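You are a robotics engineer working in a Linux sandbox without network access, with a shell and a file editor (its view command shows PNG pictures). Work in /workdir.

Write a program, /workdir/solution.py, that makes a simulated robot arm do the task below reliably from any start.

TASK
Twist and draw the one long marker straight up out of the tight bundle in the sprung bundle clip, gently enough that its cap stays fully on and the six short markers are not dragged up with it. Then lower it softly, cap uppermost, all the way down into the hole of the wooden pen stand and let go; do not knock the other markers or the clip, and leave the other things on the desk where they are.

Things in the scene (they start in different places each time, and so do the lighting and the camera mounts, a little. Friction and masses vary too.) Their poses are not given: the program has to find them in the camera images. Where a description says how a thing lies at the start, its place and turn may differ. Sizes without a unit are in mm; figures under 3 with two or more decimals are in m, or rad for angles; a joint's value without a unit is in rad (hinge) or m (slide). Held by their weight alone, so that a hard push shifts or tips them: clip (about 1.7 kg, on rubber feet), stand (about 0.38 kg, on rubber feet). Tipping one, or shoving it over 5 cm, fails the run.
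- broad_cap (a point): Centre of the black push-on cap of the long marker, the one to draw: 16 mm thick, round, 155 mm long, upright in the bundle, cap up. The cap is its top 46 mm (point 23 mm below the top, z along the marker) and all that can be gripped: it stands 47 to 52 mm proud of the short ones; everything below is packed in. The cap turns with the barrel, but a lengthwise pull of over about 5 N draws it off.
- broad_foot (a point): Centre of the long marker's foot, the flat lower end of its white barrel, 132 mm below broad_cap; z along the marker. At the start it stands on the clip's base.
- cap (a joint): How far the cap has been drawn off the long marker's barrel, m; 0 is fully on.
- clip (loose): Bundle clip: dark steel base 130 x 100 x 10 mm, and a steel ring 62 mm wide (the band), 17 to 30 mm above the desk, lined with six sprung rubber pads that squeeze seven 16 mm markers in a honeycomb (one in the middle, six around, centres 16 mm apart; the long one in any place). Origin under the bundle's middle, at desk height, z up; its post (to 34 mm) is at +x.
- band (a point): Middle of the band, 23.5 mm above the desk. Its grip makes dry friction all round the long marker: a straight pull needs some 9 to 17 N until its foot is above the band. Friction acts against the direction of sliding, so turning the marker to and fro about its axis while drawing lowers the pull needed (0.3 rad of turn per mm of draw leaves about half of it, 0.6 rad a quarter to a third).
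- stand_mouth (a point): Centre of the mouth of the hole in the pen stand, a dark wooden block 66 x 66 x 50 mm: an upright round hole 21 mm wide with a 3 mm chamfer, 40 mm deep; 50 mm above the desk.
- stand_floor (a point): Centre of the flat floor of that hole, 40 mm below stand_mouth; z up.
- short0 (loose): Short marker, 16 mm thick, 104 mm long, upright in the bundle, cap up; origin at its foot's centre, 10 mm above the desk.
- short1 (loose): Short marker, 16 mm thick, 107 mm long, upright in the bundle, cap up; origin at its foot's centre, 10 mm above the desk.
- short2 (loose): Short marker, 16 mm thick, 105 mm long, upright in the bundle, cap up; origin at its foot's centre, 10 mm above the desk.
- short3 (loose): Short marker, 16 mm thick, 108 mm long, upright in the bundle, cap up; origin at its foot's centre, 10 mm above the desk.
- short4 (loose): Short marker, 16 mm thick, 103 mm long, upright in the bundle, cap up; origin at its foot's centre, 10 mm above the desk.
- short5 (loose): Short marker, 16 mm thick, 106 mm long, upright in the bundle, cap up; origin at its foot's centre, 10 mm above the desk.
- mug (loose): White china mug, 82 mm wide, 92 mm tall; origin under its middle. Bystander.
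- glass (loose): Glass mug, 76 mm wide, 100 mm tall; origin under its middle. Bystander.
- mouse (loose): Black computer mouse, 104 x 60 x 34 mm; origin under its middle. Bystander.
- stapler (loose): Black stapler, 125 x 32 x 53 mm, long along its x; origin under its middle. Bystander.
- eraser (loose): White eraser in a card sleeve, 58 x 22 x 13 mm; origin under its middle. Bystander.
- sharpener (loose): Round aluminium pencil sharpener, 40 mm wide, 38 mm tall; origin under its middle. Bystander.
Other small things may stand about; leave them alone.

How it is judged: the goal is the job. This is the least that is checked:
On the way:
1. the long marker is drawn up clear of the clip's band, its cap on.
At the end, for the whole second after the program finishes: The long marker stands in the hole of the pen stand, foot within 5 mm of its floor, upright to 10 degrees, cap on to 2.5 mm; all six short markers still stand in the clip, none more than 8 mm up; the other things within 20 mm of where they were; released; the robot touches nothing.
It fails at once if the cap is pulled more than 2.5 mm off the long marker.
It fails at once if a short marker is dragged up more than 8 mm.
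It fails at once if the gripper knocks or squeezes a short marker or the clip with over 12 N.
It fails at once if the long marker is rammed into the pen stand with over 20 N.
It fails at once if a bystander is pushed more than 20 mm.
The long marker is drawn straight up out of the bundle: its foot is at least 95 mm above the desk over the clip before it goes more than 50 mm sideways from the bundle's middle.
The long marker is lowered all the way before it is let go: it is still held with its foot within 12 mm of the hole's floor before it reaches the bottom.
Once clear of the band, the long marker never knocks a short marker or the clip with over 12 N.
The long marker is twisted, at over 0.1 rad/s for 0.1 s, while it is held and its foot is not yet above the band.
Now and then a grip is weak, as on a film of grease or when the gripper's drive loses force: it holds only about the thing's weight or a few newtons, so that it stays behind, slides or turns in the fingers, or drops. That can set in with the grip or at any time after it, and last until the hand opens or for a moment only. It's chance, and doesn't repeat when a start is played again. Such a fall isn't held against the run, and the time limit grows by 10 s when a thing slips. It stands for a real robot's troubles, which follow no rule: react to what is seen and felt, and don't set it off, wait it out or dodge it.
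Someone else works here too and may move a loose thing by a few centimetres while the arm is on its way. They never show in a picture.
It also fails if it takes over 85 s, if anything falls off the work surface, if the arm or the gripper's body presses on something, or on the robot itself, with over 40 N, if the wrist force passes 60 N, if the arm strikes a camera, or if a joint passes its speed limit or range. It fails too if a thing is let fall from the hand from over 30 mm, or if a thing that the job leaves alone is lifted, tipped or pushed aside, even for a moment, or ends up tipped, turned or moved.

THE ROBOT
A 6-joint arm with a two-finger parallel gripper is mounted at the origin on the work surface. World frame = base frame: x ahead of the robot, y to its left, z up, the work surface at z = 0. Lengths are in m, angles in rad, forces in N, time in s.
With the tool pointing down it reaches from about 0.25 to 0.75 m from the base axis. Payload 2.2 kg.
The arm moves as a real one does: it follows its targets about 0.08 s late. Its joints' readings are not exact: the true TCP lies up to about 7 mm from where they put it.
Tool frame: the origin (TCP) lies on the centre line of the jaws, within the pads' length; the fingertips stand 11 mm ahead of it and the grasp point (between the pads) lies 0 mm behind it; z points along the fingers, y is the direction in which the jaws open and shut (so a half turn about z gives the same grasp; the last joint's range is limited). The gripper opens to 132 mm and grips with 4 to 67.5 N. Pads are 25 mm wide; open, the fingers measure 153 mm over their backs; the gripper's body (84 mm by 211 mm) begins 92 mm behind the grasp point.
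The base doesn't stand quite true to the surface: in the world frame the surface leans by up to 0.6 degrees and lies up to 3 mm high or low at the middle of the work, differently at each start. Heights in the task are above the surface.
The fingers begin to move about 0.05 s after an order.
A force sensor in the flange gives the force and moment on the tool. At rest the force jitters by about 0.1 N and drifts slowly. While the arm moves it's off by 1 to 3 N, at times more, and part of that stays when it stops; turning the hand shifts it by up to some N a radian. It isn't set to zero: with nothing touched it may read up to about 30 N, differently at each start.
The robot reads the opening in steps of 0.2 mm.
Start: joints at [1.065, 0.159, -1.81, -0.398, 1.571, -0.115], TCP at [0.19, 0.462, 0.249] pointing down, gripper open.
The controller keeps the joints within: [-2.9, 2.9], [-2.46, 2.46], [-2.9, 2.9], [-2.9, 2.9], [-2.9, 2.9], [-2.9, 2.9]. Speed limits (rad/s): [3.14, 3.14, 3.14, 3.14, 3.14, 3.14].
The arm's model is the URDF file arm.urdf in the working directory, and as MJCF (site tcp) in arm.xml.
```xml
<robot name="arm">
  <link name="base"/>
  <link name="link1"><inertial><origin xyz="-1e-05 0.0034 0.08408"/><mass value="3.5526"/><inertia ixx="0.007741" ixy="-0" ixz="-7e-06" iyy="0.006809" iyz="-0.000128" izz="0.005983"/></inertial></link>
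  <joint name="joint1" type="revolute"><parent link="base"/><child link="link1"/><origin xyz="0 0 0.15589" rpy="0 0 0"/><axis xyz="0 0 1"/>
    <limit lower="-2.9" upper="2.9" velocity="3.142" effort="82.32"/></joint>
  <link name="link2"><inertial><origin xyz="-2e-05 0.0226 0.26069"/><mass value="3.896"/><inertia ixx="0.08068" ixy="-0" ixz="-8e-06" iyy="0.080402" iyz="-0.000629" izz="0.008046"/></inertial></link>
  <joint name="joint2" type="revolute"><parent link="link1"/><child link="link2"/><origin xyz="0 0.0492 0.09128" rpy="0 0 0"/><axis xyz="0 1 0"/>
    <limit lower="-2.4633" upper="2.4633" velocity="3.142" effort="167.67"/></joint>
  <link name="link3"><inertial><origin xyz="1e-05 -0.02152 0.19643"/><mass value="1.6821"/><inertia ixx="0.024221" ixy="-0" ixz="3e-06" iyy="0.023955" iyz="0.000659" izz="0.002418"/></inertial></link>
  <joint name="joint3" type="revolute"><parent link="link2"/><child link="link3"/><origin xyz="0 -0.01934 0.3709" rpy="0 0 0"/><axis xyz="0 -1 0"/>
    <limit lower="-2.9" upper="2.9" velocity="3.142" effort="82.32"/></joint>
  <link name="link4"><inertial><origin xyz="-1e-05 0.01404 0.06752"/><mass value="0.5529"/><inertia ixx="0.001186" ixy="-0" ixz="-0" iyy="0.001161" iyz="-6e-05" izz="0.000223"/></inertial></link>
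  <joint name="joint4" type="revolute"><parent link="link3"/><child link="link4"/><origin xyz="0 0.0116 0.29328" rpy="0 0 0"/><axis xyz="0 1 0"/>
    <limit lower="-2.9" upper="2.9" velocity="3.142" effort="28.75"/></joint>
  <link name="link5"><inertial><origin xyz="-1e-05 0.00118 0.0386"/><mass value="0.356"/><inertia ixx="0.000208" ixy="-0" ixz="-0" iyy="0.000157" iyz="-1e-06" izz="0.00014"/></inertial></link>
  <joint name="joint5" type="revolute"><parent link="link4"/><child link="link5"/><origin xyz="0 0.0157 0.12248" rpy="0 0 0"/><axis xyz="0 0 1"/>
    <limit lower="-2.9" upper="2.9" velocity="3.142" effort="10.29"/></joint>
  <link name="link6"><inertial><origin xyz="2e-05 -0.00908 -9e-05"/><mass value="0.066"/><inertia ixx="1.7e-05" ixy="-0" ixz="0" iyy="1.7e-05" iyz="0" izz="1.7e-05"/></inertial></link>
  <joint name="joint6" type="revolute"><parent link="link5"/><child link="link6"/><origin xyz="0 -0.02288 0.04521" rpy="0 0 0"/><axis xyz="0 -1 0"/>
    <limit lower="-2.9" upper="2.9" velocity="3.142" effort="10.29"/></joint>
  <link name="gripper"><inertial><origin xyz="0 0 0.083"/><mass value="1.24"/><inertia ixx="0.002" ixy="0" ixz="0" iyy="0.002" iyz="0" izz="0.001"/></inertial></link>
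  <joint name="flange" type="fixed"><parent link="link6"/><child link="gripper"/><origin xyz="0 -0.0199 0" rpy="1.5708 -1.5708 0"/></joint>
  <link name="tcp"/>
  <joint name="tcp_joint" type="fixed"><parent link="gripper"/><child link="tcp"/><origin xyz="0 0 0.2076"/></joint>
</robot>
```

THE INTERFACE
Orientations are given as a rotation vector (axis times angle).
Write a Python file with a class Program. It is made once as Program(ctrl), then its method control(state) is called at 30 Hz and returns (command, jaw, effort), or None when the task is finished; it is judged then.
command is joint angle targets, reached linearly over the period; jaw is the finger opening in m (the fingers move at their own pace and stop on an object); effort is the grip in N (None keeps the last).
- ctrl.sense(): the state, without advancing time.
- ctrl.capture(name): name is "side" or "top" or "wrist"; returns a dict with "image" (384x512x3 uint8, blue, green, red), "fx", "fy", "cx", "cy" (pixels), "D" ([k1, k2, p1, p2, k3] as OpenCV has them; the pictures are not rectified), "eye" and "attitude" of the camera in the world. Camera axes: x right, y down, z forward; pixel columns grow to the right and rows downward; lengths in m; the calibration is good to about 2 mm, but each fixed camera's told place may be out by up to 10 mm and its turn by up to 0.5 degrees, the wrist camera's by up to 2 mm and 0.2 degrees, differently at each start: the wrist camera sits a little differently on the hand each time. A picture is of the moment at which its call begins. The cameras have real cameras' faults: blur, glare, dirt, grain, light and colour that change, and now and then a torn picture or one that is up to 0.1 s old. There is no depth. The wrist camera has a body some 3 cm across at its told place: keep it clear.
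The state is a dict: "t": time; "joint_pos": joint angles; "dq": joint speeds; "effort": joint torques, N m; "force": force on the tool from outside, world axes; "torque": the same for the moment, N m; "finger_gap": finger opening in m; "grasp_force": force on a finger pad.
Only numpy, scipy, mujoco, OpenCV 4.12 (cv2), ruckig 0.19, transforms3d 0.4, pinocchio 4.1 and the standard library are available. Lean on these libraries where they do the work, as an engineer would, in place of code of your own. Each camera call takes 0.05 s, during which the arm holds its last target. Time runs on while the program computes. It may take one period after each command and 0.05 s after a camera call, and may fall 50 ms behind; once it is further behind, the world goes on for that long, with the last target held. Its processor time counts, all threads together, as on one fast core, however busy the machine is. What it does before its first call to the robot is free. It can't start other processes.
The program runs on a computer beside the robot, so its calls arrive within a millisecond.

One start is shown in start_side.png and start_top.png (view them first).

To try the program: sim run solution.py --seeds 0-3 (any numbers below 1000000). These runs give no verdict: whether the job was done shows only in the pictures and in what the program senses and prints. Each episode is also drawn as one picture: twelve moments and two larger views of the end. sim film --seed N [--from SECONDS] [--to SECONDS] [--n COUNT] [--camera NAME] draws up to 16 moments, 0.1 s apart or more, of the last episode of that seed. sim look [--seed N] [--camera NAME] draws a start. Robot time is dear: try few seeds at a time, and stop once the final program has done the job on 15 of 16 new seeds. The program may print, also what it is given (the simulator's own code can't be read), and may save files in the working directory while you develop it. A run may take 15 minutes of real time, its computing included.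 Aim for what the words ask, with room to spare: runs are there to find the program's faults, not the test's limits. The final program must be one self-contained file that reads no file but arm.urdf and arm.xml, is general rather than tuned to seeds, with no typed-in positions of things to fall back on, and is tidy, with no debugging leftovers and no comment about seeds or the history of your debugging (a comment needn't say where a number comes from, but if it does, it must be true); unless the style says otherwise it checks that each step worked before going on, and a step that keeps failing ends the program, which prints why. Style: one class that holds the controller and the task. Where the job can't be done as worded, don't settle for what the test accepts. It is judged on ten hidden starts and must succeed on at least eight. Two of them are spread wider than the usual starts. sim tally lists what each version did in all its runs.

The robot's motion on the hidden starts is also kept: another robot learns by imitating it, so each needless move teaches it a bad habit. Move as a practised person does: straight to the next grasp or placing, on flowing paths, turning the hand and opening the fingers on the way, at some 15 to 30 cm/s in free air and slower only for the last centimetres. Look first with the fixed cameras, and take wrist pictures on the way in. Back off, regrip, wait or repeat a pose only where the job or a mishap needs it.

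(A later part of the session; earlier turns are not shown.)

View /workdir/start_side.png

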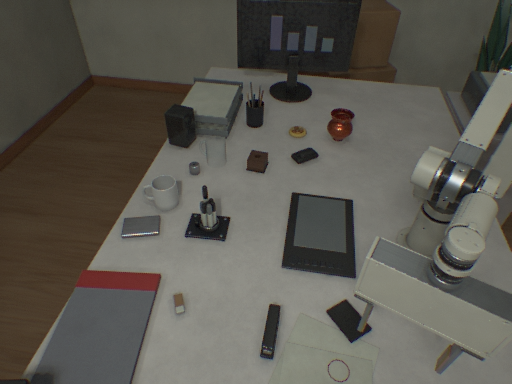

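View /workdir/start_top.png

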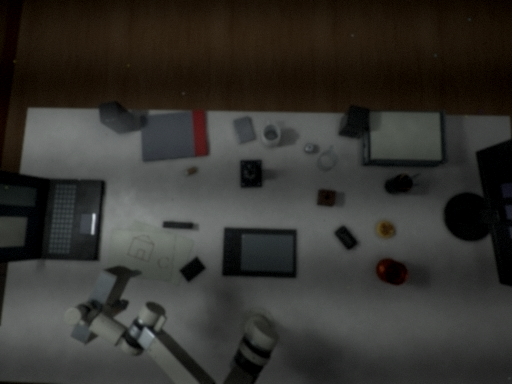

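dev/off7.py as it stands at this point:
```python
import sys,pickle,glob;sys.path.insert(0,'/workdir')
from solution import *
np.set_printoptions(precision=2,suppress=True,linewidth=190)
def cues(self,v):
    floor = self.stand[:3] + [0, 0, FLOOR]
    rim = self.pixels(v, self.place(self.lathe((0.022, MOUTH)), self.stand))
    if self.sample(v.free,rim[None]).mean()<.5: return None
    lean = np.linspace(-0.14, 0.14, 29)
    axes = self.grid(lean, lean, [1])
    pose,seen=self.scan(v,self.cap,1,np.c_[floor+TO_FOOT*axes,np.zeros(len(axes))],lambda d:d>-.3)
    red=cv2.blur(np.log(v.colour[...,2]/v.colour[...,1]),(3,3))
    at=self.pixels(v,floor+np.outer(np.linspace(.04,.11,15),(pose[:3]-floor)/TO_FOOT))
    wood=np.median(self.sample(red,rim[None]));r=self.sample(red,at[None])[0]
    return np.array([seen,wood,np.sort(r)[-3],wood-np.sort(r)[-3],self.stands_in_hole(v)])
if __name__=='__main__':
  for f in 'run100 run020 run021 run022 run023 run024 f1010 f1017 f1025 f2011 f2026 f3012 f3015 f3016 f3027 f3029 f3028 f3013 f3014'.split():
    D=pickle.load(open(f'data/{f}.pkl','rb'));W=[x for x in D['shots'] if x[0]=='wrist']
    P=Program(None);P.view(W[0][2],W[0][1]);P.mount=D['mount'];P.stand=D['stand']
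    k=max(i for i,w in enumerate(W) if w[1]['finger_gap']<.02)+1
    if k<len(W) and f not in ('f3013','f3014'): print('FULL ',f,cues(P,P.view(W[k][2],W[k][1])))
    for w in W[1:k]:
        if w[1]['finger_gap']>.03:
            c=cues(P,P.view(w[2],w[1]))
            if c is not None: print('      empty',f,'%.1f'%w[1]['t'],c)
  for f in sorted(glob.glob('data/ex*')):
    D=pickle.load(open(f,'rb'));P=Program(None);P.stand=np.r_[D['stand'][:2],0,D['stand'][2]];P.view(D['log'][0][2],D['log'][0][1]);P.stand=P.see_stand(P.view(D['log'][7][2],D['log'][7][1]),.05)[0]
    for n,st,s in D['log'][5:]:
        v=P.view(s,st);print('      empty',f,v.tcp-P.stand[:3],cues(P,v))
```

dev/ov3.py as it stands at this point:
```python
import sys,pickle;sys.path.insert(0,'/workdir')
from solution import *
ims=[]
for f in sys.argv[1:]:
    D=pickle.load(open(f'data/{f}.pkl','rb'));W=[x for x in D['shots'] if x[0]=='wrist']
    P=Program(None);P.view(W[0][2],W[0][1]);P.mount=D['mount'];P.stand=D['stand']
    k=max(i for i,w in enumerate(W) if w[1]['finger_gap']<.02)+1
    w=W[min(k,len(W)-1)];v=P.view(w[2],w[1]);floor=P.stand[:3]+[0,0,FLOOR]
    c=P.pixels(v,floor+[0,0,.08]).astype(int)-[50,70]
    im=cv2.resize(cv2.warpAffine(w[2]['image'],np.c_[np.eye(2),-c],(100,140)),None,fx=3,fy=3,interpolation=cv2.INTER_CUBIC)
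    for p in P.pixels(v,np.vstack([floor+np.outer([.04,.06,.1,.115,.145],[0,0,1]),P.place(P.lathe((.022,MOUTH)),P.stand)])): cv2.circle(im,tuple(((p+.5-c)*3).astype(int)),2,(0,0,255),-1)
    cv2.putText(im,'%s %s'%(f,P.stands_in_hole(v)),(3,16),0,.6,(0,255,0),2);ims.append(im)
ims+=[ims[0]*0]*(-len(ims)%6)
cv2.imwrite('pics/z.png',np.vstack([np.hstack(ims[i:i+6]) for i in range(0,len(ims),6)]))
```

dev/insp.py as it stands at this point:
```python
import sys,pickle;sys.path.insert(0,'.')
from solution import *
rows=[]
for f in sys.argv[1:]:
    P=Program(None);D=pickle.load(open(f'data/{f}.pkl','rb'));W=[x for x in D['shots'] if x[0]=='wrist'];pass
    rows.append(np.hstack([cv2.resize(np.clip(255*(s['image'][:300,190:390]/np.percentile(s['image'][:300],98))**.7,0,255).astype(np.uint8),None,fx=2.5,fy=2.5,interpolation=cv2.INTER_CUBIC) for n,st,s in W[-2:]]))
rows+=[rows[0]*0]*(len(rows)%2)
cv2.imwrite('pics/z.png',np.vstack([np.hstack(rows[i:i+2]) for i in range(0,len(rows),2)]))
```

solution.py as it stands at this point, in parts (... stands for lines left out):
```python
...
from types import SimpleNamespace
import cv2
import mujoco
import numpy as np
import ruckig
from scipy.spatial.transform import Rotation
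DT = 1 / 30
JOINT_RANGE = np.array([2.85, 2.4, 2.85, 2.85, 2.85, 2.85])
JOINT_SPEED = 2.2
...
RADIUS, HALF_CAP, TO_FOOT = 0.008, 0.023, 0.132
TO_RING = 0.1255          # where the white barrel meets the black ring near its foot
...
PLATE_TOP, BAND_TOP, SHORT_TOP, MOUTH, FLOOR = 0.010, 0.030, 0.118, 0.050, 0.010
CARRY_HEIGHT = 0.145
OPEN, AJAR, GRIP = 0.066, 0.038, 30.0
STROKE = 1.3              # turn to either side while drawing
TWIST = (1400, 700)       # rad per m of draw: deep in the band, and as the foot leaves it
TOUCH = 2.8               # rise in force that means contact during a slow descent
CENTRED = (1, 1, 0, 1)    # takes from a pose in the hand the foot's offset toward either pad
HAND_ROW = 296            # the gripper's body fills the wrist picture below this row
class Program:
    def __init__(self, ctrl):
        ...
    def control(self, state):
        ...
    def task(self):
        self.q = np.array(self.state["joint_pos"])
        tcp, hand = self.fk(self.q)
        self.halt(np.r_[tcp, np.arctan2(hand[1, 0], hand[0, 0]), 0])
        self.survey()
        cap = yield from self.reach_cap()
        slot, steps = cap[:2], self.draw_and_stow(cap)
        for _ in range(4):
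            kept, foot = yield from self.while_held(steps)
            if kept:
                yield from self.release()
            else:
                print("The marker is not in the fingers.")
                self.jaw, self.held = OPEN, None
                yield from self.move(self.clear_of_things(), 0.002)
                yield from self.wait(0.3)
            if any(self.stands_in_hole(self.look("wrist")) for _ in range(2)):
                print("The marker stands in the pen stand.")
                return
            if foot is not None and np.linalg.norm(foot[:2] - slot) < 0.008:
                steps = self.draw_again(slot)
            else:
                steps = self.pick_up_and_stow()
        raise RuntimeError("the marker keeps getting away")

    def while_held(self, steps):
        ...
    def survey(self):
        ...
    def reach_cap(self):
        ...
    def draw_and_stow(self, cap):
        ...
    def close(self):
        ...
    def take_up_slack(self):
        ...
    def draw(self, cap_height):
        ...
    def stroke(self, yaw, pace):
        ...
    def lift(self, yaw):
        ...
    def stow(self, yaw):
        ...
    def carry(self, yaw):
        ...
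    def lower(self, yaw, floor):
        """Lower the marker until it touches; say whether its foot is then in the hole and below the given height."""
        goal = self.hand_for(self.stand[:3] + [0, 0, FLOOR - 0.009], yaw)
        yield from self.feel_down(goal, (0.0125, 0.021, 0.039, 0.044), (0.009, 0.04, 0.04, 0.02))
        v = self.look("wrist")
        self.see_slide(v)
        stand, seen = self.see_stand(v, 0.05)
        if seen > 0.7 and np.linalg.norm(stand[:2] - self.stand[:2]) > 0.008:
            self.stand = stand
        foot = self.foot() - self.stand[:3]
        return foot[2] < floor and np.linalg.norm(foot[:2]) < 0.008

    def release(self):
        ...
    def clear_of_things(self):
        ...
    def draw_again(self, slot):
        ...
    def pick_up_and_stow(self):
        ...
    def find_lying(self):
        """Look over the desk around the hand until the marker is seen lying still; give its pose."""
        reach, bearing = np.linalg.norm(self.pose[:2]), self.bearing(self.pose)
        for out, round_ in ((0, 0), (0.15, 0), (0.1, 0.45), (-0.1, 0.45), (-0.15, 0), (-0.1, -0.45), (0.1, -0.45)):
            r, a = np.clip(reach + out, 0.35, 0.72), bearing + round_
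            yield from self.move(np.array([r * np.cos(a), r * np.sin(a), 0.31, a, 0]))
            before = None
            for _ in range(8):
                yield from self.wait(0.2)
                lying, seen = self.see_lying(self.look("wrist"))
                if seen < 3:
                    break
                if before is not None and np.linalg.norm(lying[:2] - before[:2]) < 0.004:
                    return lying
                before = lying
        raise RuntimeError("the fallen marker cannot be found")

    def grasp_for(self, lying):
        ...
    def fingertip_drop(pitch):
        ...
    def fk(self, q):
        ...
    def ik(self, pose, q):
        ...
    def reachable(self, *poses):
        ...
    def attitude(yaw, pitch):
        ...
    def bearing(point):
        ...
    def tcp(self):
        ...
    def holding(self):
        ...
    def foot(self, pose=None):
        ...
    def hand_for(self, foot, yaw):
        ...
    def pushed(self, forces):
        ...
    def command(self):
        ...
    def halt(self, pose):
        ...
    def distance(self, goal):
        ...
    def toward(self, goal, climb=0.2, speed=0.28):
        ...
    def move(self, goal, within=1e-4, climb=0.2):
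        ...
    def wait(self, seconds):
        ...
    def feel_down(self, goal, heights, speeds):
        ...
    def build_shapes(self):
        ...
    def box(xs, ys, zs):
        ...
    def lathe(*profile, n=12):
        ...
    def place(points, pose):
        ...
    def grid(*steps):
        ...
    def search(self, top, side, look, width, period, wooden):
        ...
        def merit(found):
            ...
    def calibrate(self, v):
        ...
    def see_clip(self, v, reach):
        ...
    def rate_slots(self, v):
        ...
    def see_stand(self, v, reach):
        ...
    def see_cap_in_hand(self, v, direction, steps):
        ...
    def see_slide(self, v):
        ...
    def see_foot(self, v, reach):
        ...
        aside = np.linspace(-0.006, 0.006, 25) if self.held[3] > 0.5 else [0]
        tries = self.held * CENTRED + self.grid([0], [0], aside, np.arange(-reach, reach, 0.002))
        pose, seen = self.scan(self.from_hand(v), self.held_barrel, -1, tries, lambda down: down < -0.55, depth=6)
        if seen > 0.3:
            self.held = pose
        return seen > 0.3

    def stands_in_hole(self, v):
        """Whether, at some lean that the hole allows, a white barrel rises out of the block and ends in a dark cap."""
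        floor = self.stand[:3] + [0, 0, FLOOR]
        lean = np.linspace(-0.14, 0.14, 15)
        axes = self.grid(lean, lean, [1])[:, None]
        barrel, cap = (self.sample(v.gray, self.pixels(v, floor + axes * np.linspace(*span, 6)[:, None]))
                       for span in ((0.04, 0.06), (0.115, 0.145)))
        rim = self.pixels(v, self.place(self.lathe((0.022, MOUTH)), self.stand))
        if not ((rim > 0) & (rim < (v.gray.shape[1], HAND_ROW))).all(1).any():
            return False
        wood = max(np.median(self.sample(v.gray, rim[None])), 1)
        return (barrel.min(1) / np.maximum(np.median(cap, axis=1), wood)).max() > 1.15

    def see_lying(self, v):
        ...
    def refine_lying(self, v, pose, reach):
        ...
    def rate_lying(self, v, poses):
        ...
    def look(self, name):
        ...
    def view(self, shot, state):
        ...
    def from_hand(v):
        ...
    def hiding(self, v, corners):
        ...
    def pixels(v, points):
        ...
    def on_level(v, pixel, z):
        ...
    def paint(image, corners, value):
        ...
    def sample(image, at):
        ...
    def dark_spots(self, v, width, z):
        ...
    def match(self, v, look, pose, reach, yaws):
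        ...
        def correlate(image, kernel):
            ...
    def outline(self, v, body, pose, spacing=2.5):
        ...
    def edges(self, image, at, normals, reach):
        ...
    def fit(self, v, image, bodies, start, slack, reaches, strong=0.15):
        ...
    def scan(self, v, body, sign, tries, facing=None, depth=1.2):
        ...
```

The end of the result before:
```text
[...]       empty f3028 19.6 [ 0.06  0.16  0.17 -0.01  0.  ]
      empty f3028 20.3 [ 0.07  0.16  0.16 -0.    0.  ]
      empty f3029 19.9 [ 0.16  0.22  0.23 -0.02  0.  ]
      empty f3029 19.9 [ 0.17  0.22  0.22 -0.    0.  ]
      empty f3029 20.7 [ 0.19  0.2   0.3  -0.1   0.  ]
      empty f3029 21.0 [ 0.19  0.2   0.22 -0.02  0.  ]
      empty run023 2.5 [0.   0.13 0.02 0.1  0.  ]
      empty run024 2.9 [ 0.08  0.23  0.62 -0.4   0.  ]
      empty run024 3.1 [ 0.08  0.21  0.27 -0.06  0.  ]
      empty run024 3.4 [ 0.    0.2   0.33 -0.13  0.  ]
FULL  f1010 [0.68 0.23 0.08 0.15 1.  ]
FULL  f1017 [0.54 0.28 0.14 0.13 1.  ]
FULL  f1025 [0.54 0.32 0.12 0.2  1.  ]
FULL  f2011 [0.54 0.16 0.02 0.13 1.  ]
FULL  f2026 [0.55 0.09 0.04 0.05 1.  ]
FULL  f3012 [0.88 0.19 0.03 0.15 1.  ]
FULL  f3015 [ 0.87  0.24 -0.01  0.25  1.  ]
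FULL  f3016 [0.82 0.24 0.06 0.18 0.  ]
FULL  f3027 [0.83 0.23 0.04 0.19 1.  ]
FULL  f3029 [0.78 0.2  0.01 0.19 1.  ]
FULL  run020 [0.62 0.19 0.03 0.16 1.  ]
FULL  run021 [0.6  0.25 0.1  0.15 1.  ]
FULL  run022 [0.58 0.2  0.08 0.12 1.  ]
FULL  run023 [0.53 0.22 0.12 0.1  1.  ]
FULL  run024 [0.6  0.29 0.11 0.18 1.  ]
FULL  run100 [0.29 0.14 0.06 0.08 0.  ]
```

```bash
cd /workdir && python - <<'E'
s=open('dev/off7.py').read()
a=s.index('    lean = np.linspace(-0.14, 0.14, 29)');b=s.index("if __name__")
s=s[:a]+'''    hole = self.pixels(v, self.place(self.lathe((0.002, MOUTH),(0.005, MOUTH)), self.stand))
    if self.sample(v.free,hole[None]).min()<1: return None
    g=lambda im:np.median(self.sample(im,hole[None]))/np.median(self.sample(im,rim[None]))
    return np.array([g(v.gray),g(v.colour[...,0]),self.stands_in_hole(v)])
'''+s[b:]
open('dev/off8.py','w').write(s)
E
python dev/off8.py 2>&1 | grep -v None | sort
```

```text
      empty data/ex000.pkl [0.   0.01 0.2 ] [0.35 0.41 0.  ]
      empty data/ex000.pkl [0.   0.01 0.24] [0.35 0.42 0.  ]
      empty data/ex000.pkl [0.   0.09 0.28] [0.44 0.5  0.  ]
      empty data/ex001.pkl [-0.01  0.01  0.2 ] [0.49 0.55 0.  ]
      empty data/ex001.pkl [-0.01  0.01  0.24] [0.39 0.42 0.  ]
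      empty data/ex001.pkl [-0.02 -0.07  0.28] [0.4 0.4 0. ]
      empty data/ex002.pkl [-0.    0.02  0.2 ] [0.56 0.65 0.  ]
      empty data/ex002.pkl [-0.    0.02  0.24] [1.03 1.02 0.  ]
      empty data/ex002.pkl [-0.02  0.1   0.28] [0.99 0.99 0.  ]
      empty data/ex003.pkl [ 0.01 -0.02  0.2 ] [0.23 0.25 0.  ]
      empty data/ex003.pkl [ 0.01 -0.02  0.24] [0.22 0.25 0.  ]
      empty data/ex003.pkl [ 0.02 -0.1   0.28] [0.25 0.27 0.  ]
      empty data/ex004.pkl [-0.    0.01  0.2 ] [0.27 0.26 0.  ]
      empty data/ex004.pkl [-0.    0.01  0.24] [0.24 0.24 0.  ]
      empty data/ex004.pkl [-0.    0.09  0.28] [0.29 0.27 0.  ]
      empty data/ex005.pkl [-0.01  0.01  0.2 ] [0.34 0.42 0.  ]
      empty data/ex005.pkl [-0.01  0.01  0.24] [0.33 0.4  0.  ]
      empty data/ex005.pkl [-0.02 -0.07  0.28] [0.31 0.36 0.  ]
      empty f2011 19.8 [0.28 0.28 0.  ]
      empty f2011 19.9 [0.28 0.27 0.  ]
      empty f2011 2.2 [0.55 0.54 0.  ]
      empty f3012 21.0 [0.32 0.33 0.  ]
      empty f3012 21.1 [0.35 0.39 0.  ]
      empty f3012 21.8 [0.34 0.35 0.  ]
      empty f3012 22.2 [0.34 0.36 0.  ]
      empty f3012 3.4 [0.37 0.42 0.  ]
      empty f3013 3.0 [0.28 0.26 0.  ]
      empty f3013 3.3 [0.27 0.24 0.  ]
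      empty f3013 3.7 [0.25 0.24 0.  ]
      empty f3013 4.1 [0.24 0.23 0.  ]
      empty f3014 21.7 [0.5  0.56 0.  ]
      empty f3014 21.8 [0.49 0.55 0.  ]
      empty f3014 22.5 [0.78 0.88 0.  ]
      empty f3014 22.8 [0.75 0.86 0.  ]
      empty f3014 3.0 [0.36 0.41 0.  ]
      empty f3014 3.2 [0.4  0.41 0.  ]
      empty f3014 3.5 [0.42 0.44 0.  ]
      empty f3014 4.0 [0.42 0.44 0.  ]
      empty f3014 4.6 [0.37 0.39 0.  ]
      empty f3015 20.8 [0.63 0.63 0.  ]
      empty f3015 20.9 [0.63 0.65 0.  ]
      empty f3015 21.6 [0.5  0.52 0.  ]
      empty f3015 22.0 [0.55 0.58 0.  ]
      empty f3016 18.8 [0.99 0.98 0.  ]
      empty f3016 18.9 [0.97 0.95 0.  ]
      empty f3016 19.6 [1.01 0.97 0.  ]
      empty f3016 20.0 [0.98 0.97 0.  ]
      empty f3027 20.9 [0.39 0.39 0.  ]
      empty f3027 20.9 [0.39 0.39 0.  ]
      empty f3027 21.6 [0.38 0.39 0.  ]
      empty f3027 22.0 [0.38 0.38 0.  ]
      empty f3027 24.2 [0.43 0.49 0.  ]
      empty f3027 3.1 [0.46 0.47 0.  ]
      empty f3027 3.3 [0.42 0.43 0.  ]
      empty f3028 19.6 [0.75 0.81 0.  ]
      empty f3028 19.6 [0.75 0.81 0.  ]
      empty f3028 20.3 [0.74 0.81 0.  ]
      empty f3029 19.9 [0.41 0.47 0.  ]
      empty f3029 19.9 [0.41 0.51 0.  ]
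      empty f3029 20.7 [0.43 0.45 0.  ]
      empty f3029 21.0 [0.41 0.45 0.  ]
      empty run024 2.9 [0.21 0.17 0.  ]
      empty run024 3.1 [0.22 0.18 0.  ]
      empty run024 3.4 [0.22 0.18 0.  ]
FULL  f1010 [1.4  1.54 1.  ]
FULL  f1017 [1.17 1.29 1.  ]
FULL  f1025 [1.99 2.32 1.  ]
FULL  f2011 [1.62 1.77 1.  ]
FULL  f2026 [1.31 1.35 1.  ]
FULL  f3012 [0.95 1.04 1.  ]
FULL  f3015 [1.95 2.42 1.  ]
FULL  f3016 [0.91 1.   0.  ]
FULL  f3027 [1.83 2.12 1.  ]
FULL  f3029 [2.13 2.42 1.  ]
FULL  run020 [2.11 2.41 1.  ]
FULL  run021 [1.28 1.47 1.  ]
FULL  run022 [1.42 1.51 1.  ]
FULL  run023 [1.36 1.51 1.  ]
FULL  run024 [1.71 2.01 1.  ]
FULL  run100 [1.04 1.06 0.  ]
```

```bash
cd /workdir && python - <<'E'
s=open('solution.py').read()
def rep(a,b):
    global s
    assert s.count(a)==1,a
    s=s.replace(a,b)
rep('''            if any(self.stands_in_hole(self.look("wrist")) for _ in range(2)):
''','''            left_in_hole = foot is not None and self.in_hole(foot, MOUTH)
            check = self.hole_filled if left_in_hole else self.stands_in_hole
            if any(check(self.look("wrist")) for _ in range(2)):
''')
rep('''        foot = self.foot() - self.stand[:3]
        return foot[2] < floor and np.linalg.norm(foot[:2]) < 0.008
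''','''        return self.in_hole(self.foot(), floor)

    def in_hole(self, foot, below):
        return foot[2] - self.stand[2] < below and np.linalg.norm(foot[:2] - self.stand[:2]) < 0.008
''')
rep('''    def stands_in_hole(self, v):
''','''    def hole_filled(self, v):
        """Whether something hides the dark of the stand's hole."""
        hole, rim = (self.pixels(v, self.place(self.lathe((r, MOUTH)), self.stand))[None] for r in (0.004, 0.022))
        blue = v.colour[..., 0]
        return np.median(self.sample(blue, hole)) > 0.8 * np.median(self.sample(blue, rim))

    def stands_in_hole(self, v):
''')
rep('''        reach, bearing = np.linalg.norm(self.pose[:2]), self.bearing(self.pose)
''','''        reach, bearing = np.linalg.norm(self.pose[:2]), self.bearing(self.pose)
        right, left = sorted((self.bearing(self.clip), self.bearing(self.stand)))
''')
rep('''np.clip(reach + out, 0.35, 0.72), bearing + round_''','''np.clip(reach + out, 0.35, 0.72), np.clip(bearing + round_, right - 0.2, left + 0.2)''')
open('solution.py','w').write(s)
E
awk 'length>120{print FILENAME": "FNR": "length}' solution.py
sed -i 's/P.stands_in_hole(v)/P.hole_filled(v)/; s/    cv2.putText/    print(f,P.hole_filled(v));cv2.putText/' dev/ov3.py; python dev/ov3.py run100 run020 run021 run022 run023 run024 f1010 f1017 f1025 f2011 f2026 f3012 f3015 f3016 f3027 f3029 | xargs; md5sum solution.py; sim run solution.py --seeds 200-203
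```

```text
run100 True run020 True run021 True run022 True run023 True run024 True f1010 True f1017 True f1025 True f2011 True f2026 True f3012 True f3015 True f3016 True f3027 True f3029 True
a4e236f6f87e41ba72fd528d8eb22c6f  solution.py
seed 200: ran (25.47 s, 0.42 s of it while the program computed)
  peaks (forces smoothed over 0.04 s; joint_speed as a share of its limit): {'wrist_N': 3.74, 'joint_speed': 0.86}
  printed:
    The marker stands in the pen stand.
seed 201: ran (25.31 s, 0.33 s of it while the program computed)
  peaks (forces smoothed over 0.04 s; joint_speed as a share of its limit): {'wrist_N': 2.87, 'joint_speed': 0.86}
  printed:
    The marker stands in the pen stand.
seed 202: ran (24.98 s, 0.33 s of it while the program computed)
  peaks (forces smoothed over 0.04 s; joint_speed as a share of its limit): {'wrist_N': 3.81, 'joint_speed': 0.87}
  printed:
    The marker stands in the pen stand.
seed 203: ran (26.13 s, 0.5 s of it while the program computed)
  peaks (forces smoothed over 0.04 s; joint_speed as a share of its limit): {'wrist_N': 3.93, 'joint_speed': 0.87}; upsets: ['stand was moved 23 mm at 20.8 s']
  printed:
    The marker stands in the pen stand.
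seed 200 drawn, picture: /workdir/pics/film_77_200.png
seed 201 drawn, picture: /workdir/pics/film_77_201.png
seed 202 drawn, picture: /workdir/pics/film_77_202.png
seed 203 drawn, picture: /workdir/pics/film_77_203.png
4 run
```

```bash
cd /workdir && cat > dev/ends.py <<'E'
import cv2,sys,glob,numpy as np
ims=[]
for s in sys.argv[1:]:
    im=cv2.imread(sorted(glob.glob(f'pics/film_*_{s}.png'))[-1])[675:];cv2.putText(im,s,(100,20),0,.7,(0,0,255),2);ims.append(cv2.resize(im,None,fx=.8,fy=.8,interpolation=cv2.INTER_AREA))
cv2.imwrite('pics/z.png',np.vstack([np.hstack(ims[i:i+2]) for i in range(0,len(ims),2)]))
E
sim run solution.py --seeds 204-207; python dev/ends.py 200 201 202 203 204 205 206 207
```

View /workdir/pics/z.png

```text
seed 204: ran (25.16 s, 0.21 s of it while the program computed)
  peaks (forces smoothed over 0.04 s; joint_speed as a share of its limit): {'wrist_N': 3.1, 'joint_speed': 0.86}
  printed:
    The marker stands in the pen stand.
seed 205: ran (25.6 s, 0.27 s of it while the program computed)
  peaks (forces smoothed over 0.04 s; joint_speed as a share of its limit): {'wrist_N': 3.54, 'joint_speed': 0.87}; upsets: ['stand was moved 21 mm at 20.2 s']
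  printed:
    The marker stands in the pen stand.
seed 206: ran (25.47 s, 0.3 s of it while the program computed)
  peaks (forces smoothed over 0.04 s; joint_speed as a share of its limit): {'wrist_N': 4.9, 'joint_speed': 0.87}; upsets: ['stand was moved 22 mm at 20.3 s']
  printed:
    The marker stands in the pen stand.
seed 207: ran (26.12 s, 0.26 s of it while the program computed)
  peaks (forces smoothed over 0.04 s; joint_speed as a share of its limit): {'wrist_N': 3.57, 'joint_speed': 0.86}; upsets: ['stand was moved 16 mm at 3.6 s']
  printed:
    The marker stands in the pen stand.
seed 204 drawn, picture: /workdir/pics/film_81_204.png
seed 205 drawn, picture: /workdir/pics/film_81_205.png
seed 206 drawn, picture: /workdir/pics/film_81_206.png
seed 207 drawn, picture: /workdir/pics/film_81_207.png
4 run
```

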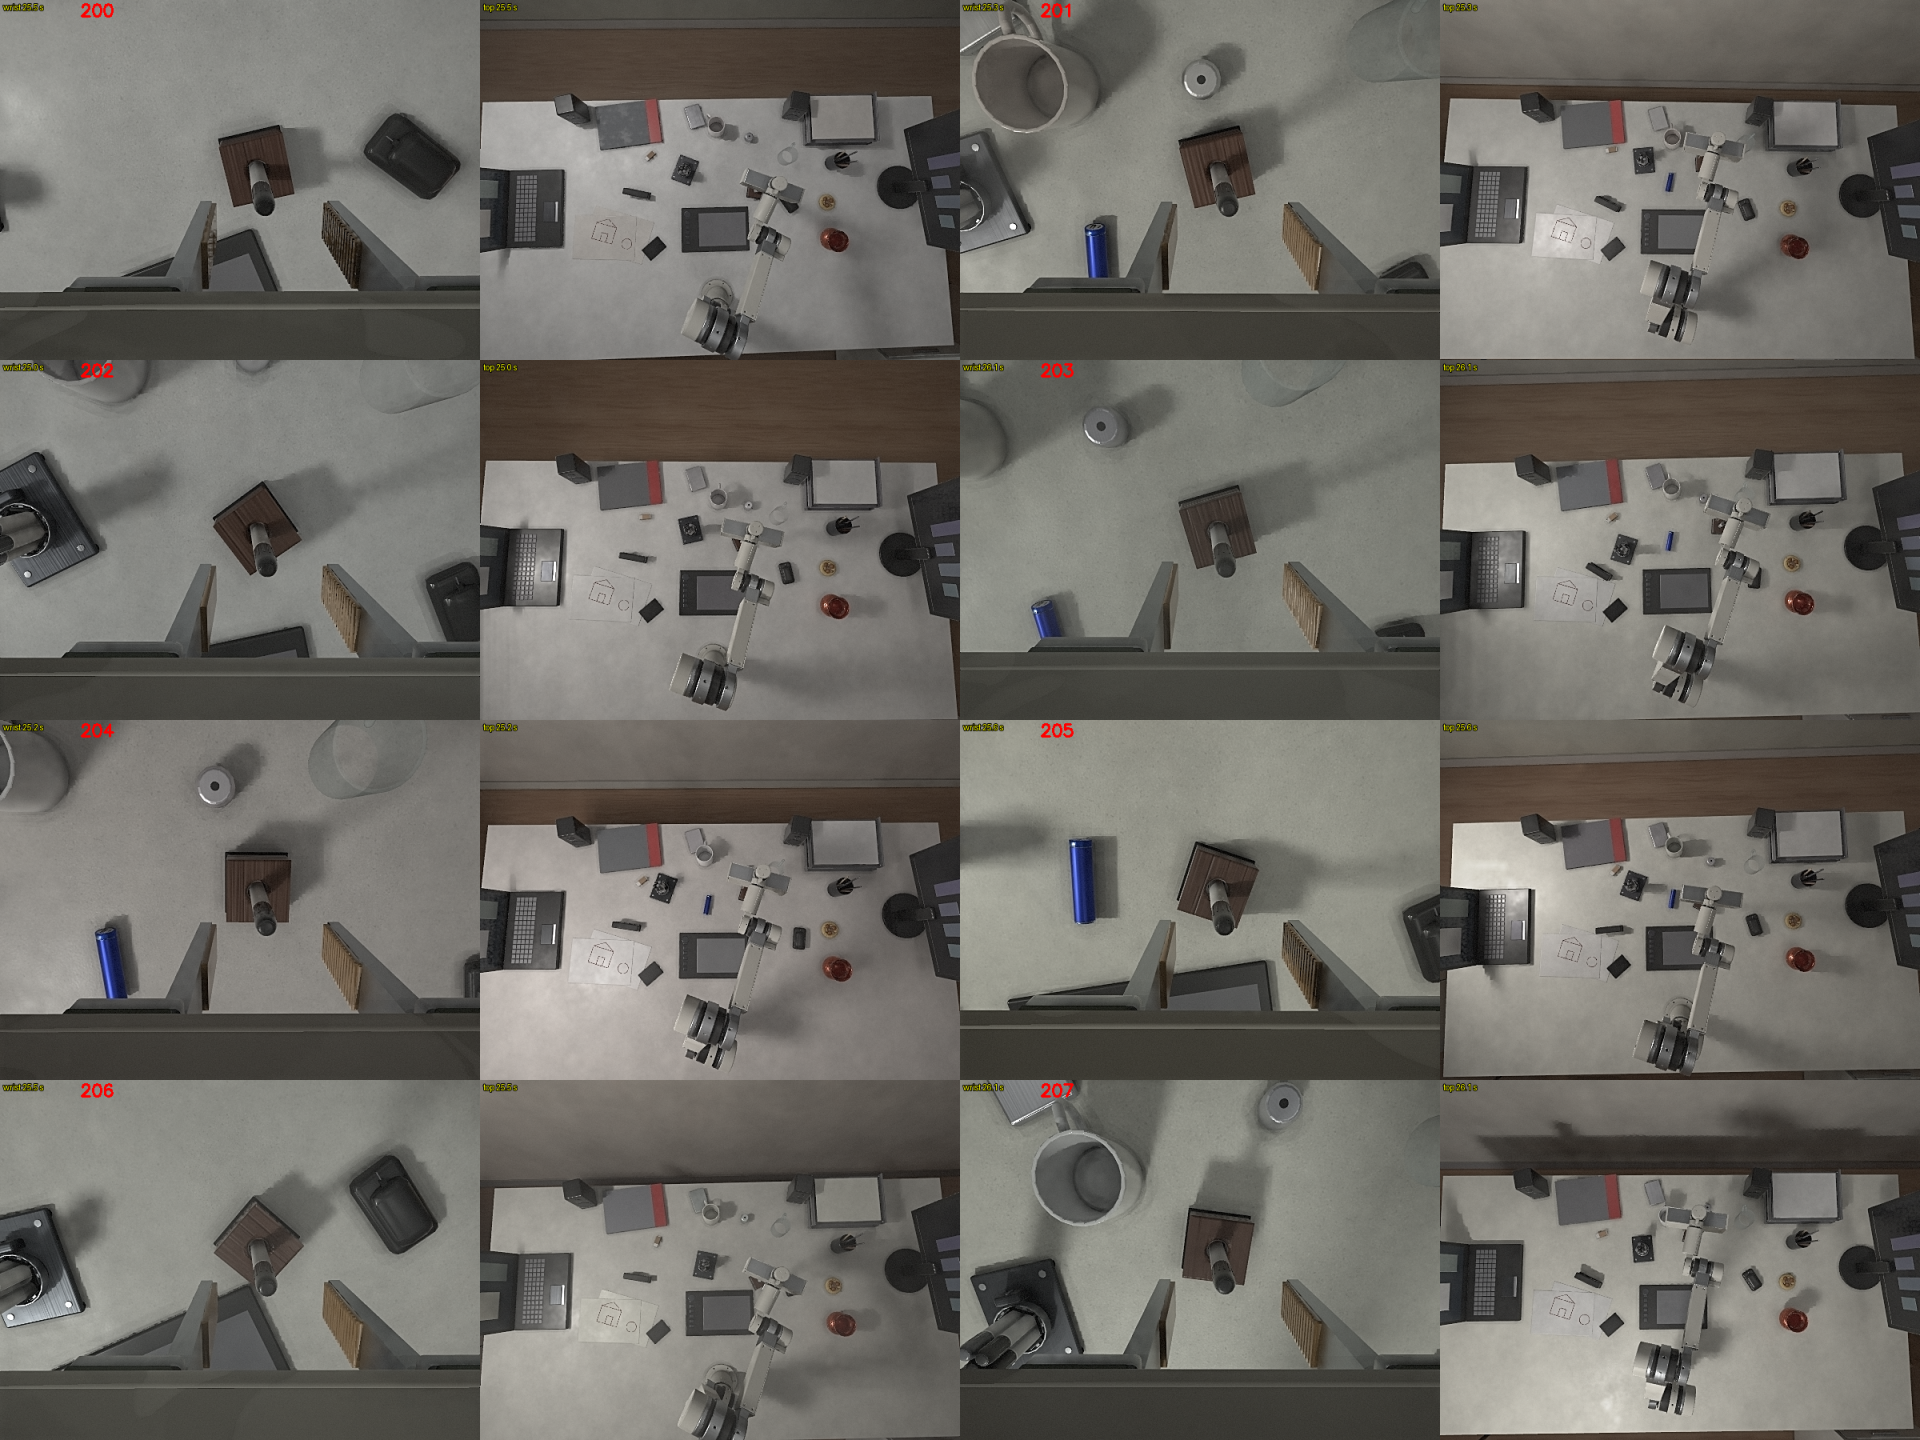

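```bash
cd /workdir && sim run solution.py --seeds 208-211
```

```text
seed 208: ran (24.42 s, 0.23 s of it while the program computed)
  peaks (forces smoothed over 0.04 s; joint_speed as a share of its limit): {'wrist_N': 4.22, 'joint_speed': 0.86}
  printed:
    The marker stands in the pen stand.
seed 209: ran (26.12 s, 0.14 s of it while the program computed)
  peaks (forces smoothed over 0.04 s; joint_speed as a share of its limit): {'wrist_N': 3.72, 'joint_speed': 0.87}
  printed:
    The marker stands in the pen stand.
seed 210: ran (25.79 s, 0.36 s of it while the program computed)
  peaks (forces smoothed over 0.04 s; joint_speed as a share of its limit): {'wrist_N': 3.59, 'joint_speed': 0.87}; upsets: ['stand was moved 23 mm at 20.7 s']
  printed:
    The marker stands in the pen stand.
seed 211: ran (25.62 s, 0.28 s of it while the program computed)
  peaks (forces smoothed over 0.04 s; joint_speed as a share of its limit): {'wrist_N': 4.14, 'joint_speed': 0.87}; upsets: ['stand was moved 22 mm at 20.4 s']
  printed:
    The marker stands in the pen stand.
seed 208 drawn, picture: /workdir/pics/film_85_208.png
seed 209 drawn, picture: /workdir/pics/film_85_209.png
seed 210 drawn, picture: /workdir/pics/film_85_210.png
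seed 211 drawn, picture: /workdir/pics/film_85_211.png
4 run
```

```bash
cd /workdir && sim run solution.py --seeds 212-215; python dev/ends.py 208 209 210 211 212 213 214 215; sim tally | tail -6; md5sum solution.py
```

View /workdir/pics/z.png

```text
seed 212: ran (25.92 s, 0.23 s of it while the program computed)
  peaks (forces smoothed over 0.04 s; joint_speed as a share of its limit): {'wrist_N': 3.83, 'joint_speed': 0.86}
  printed:
    The marker stands in the pen stand.
seed 213: ran (25.85 s, 0.23 s of it while the program computed)
  peaks (forces smoothed over 0.04 s; joint_speed as a share of its limit): {'wrist_N': 3.92, 'joint_speed': 0.87}
  printed:
    The marker stands in the pen stand.
seed 214: ran (25.13 s, 0.22 s of it while the program computed)
  peaks (forces smoothed over 0.04 s; joint_speed as a share of its limit): {'wrist_N': 4.24, 'joint_speed': 0.86}; upsets: ['stand was moved 24 mm at 20.0 s']
  printed:
    The marker stands in the pen stand.
seed 215: ran (25.54 s, 0.29 s of it while the program computed)
  peaks (forces smoothed over 0.04 s; joint_speed as a share of its limit): {'wrist_N': 3.99, 'joint_speed': 0.86}; upsets: ['stand was moved 25 mm at 20.4 s']
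  printed:
    The marker stands in the pen stand.
seed 212 drawn, picture: /workdir/pics/film_89_212.png
seed 213 drawn, picture: /workdir/pics/film_89_213.png
seed 214 drawn, picture: /workdir/pics/film_89_214.png
seed 215 drawn, picture: /workdir/pics/film_89_215.png
4 run
version 17, dev/logged.py: 1 runs, on seeds 26; peak wrist force 7 N, highest fall 28 mm, largest shift of a thing to be left alone 0 mm
version 18, dev/logged.py: 2 runs, on seeds 27-28; peak wrist force 10 N, highest fall 126 mm, largest shift of a thing to be left alone 20 mm
version 19, dev/logged.py: 2 runs, on seeds 27,29; peak wrist force 9 N, highest fall 104 mm, largest shift of a thing to be left alone 1 mm
version 20, solution.py: 4 runs, on seeds 100-103; peak wrist force 5 N, highest fall 0 mm, largest shift of a thing to be left alone 0 mm
version 21, dev/logged.py: 1 runs, on seeds 100; peak wrist force 4 N, highest fall 0 mm, largest shift of a thing to be left alone 0 mm
version 22, solution.py as it stands: 16 runs, on seeds 200-215; peak wrist force 5 N, highest fall 0 mm, largest shift of a thing to be left alone 0 mm
a4e236f6f87e41ba72fd528d8eb22c6f  solution.py
```

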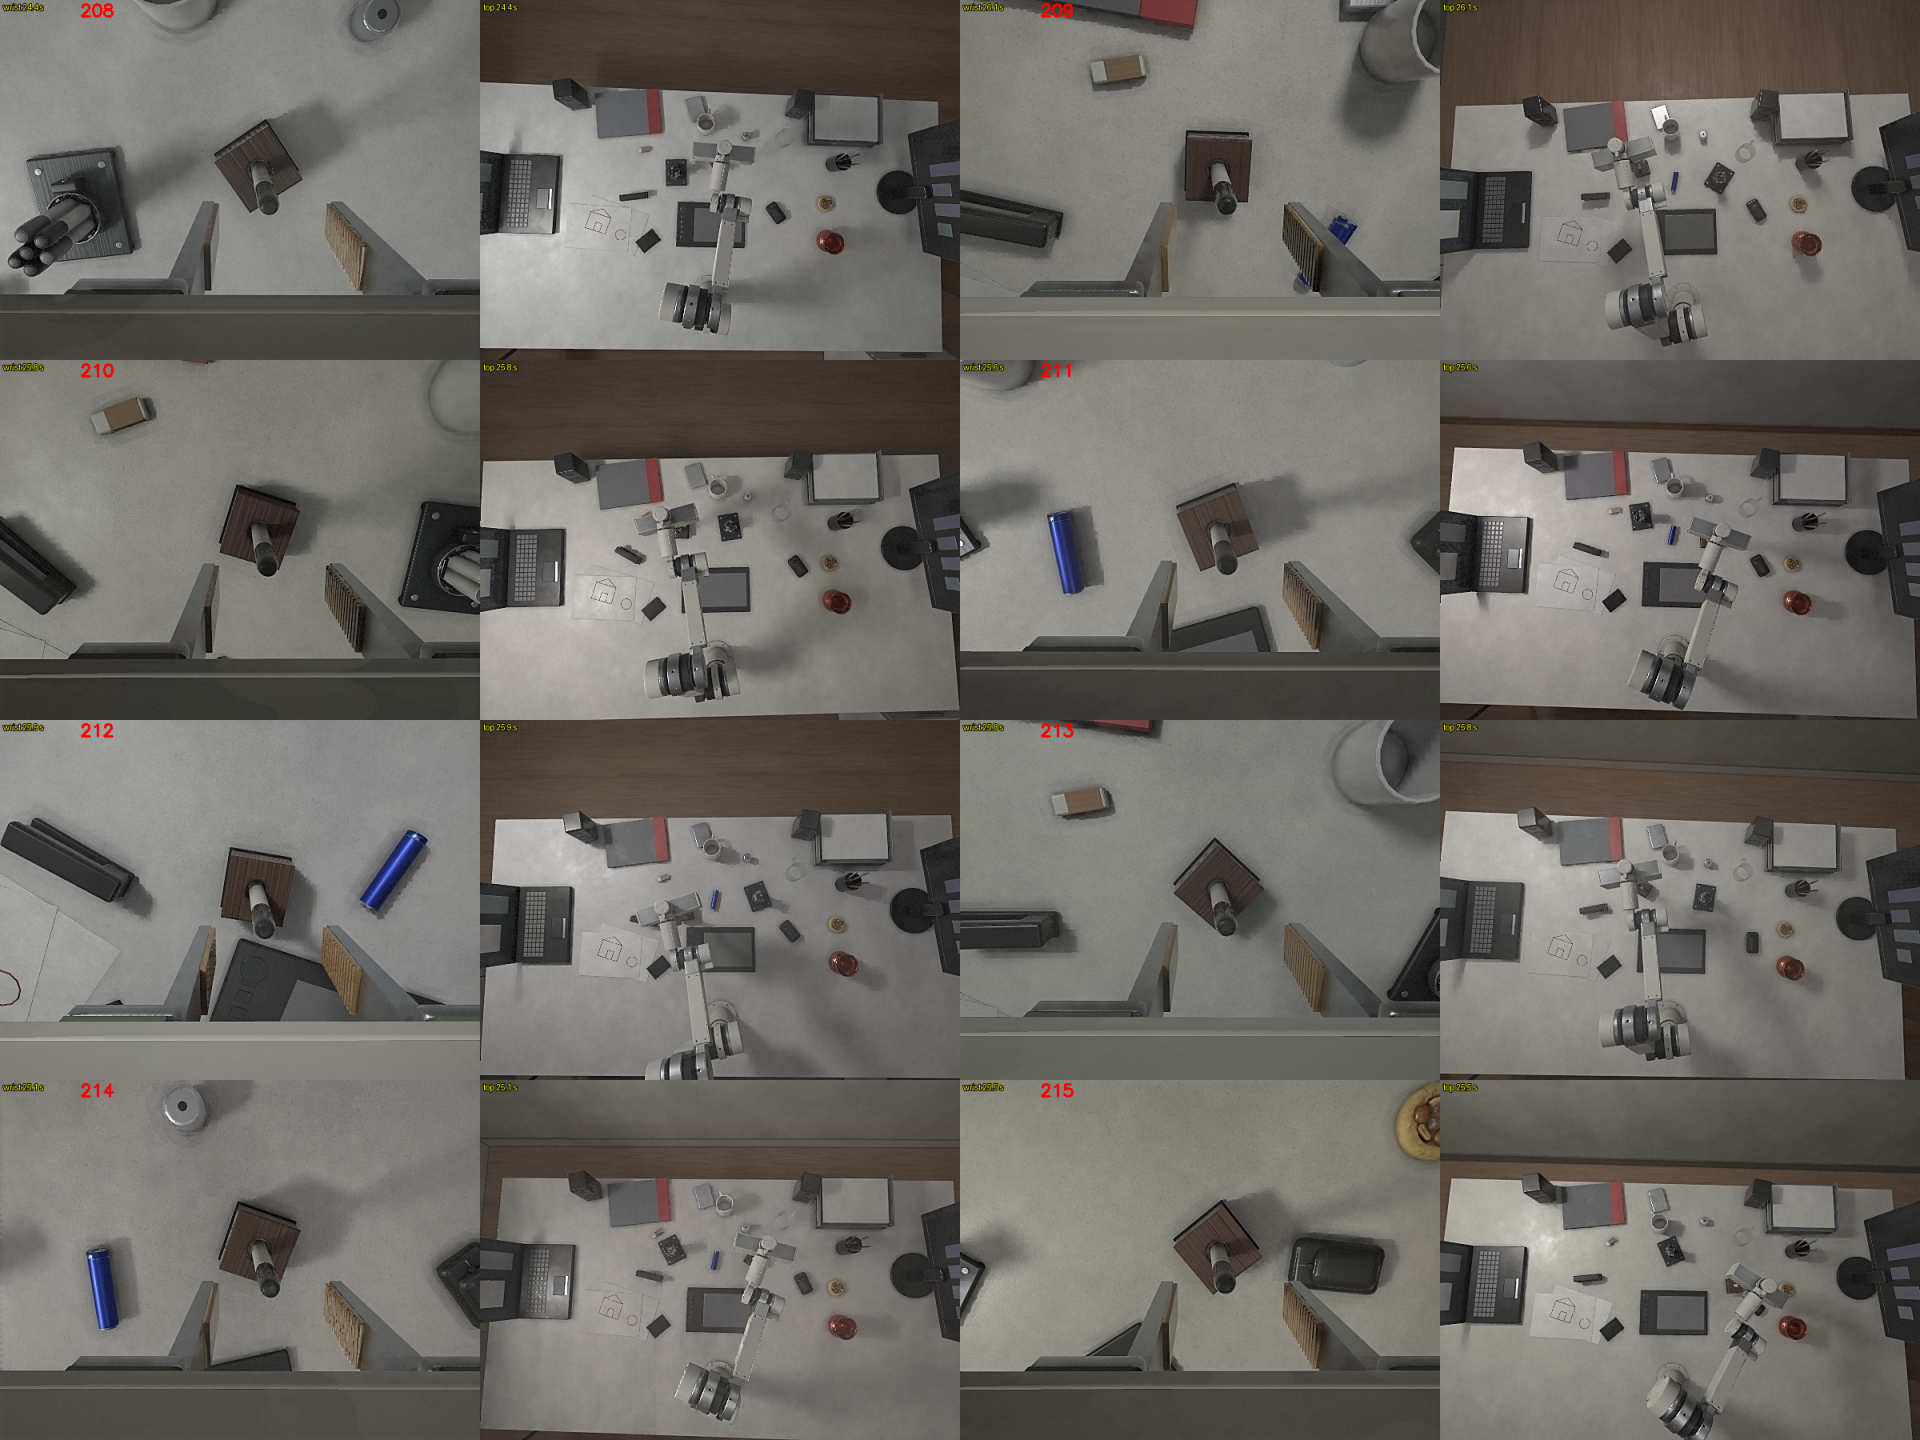

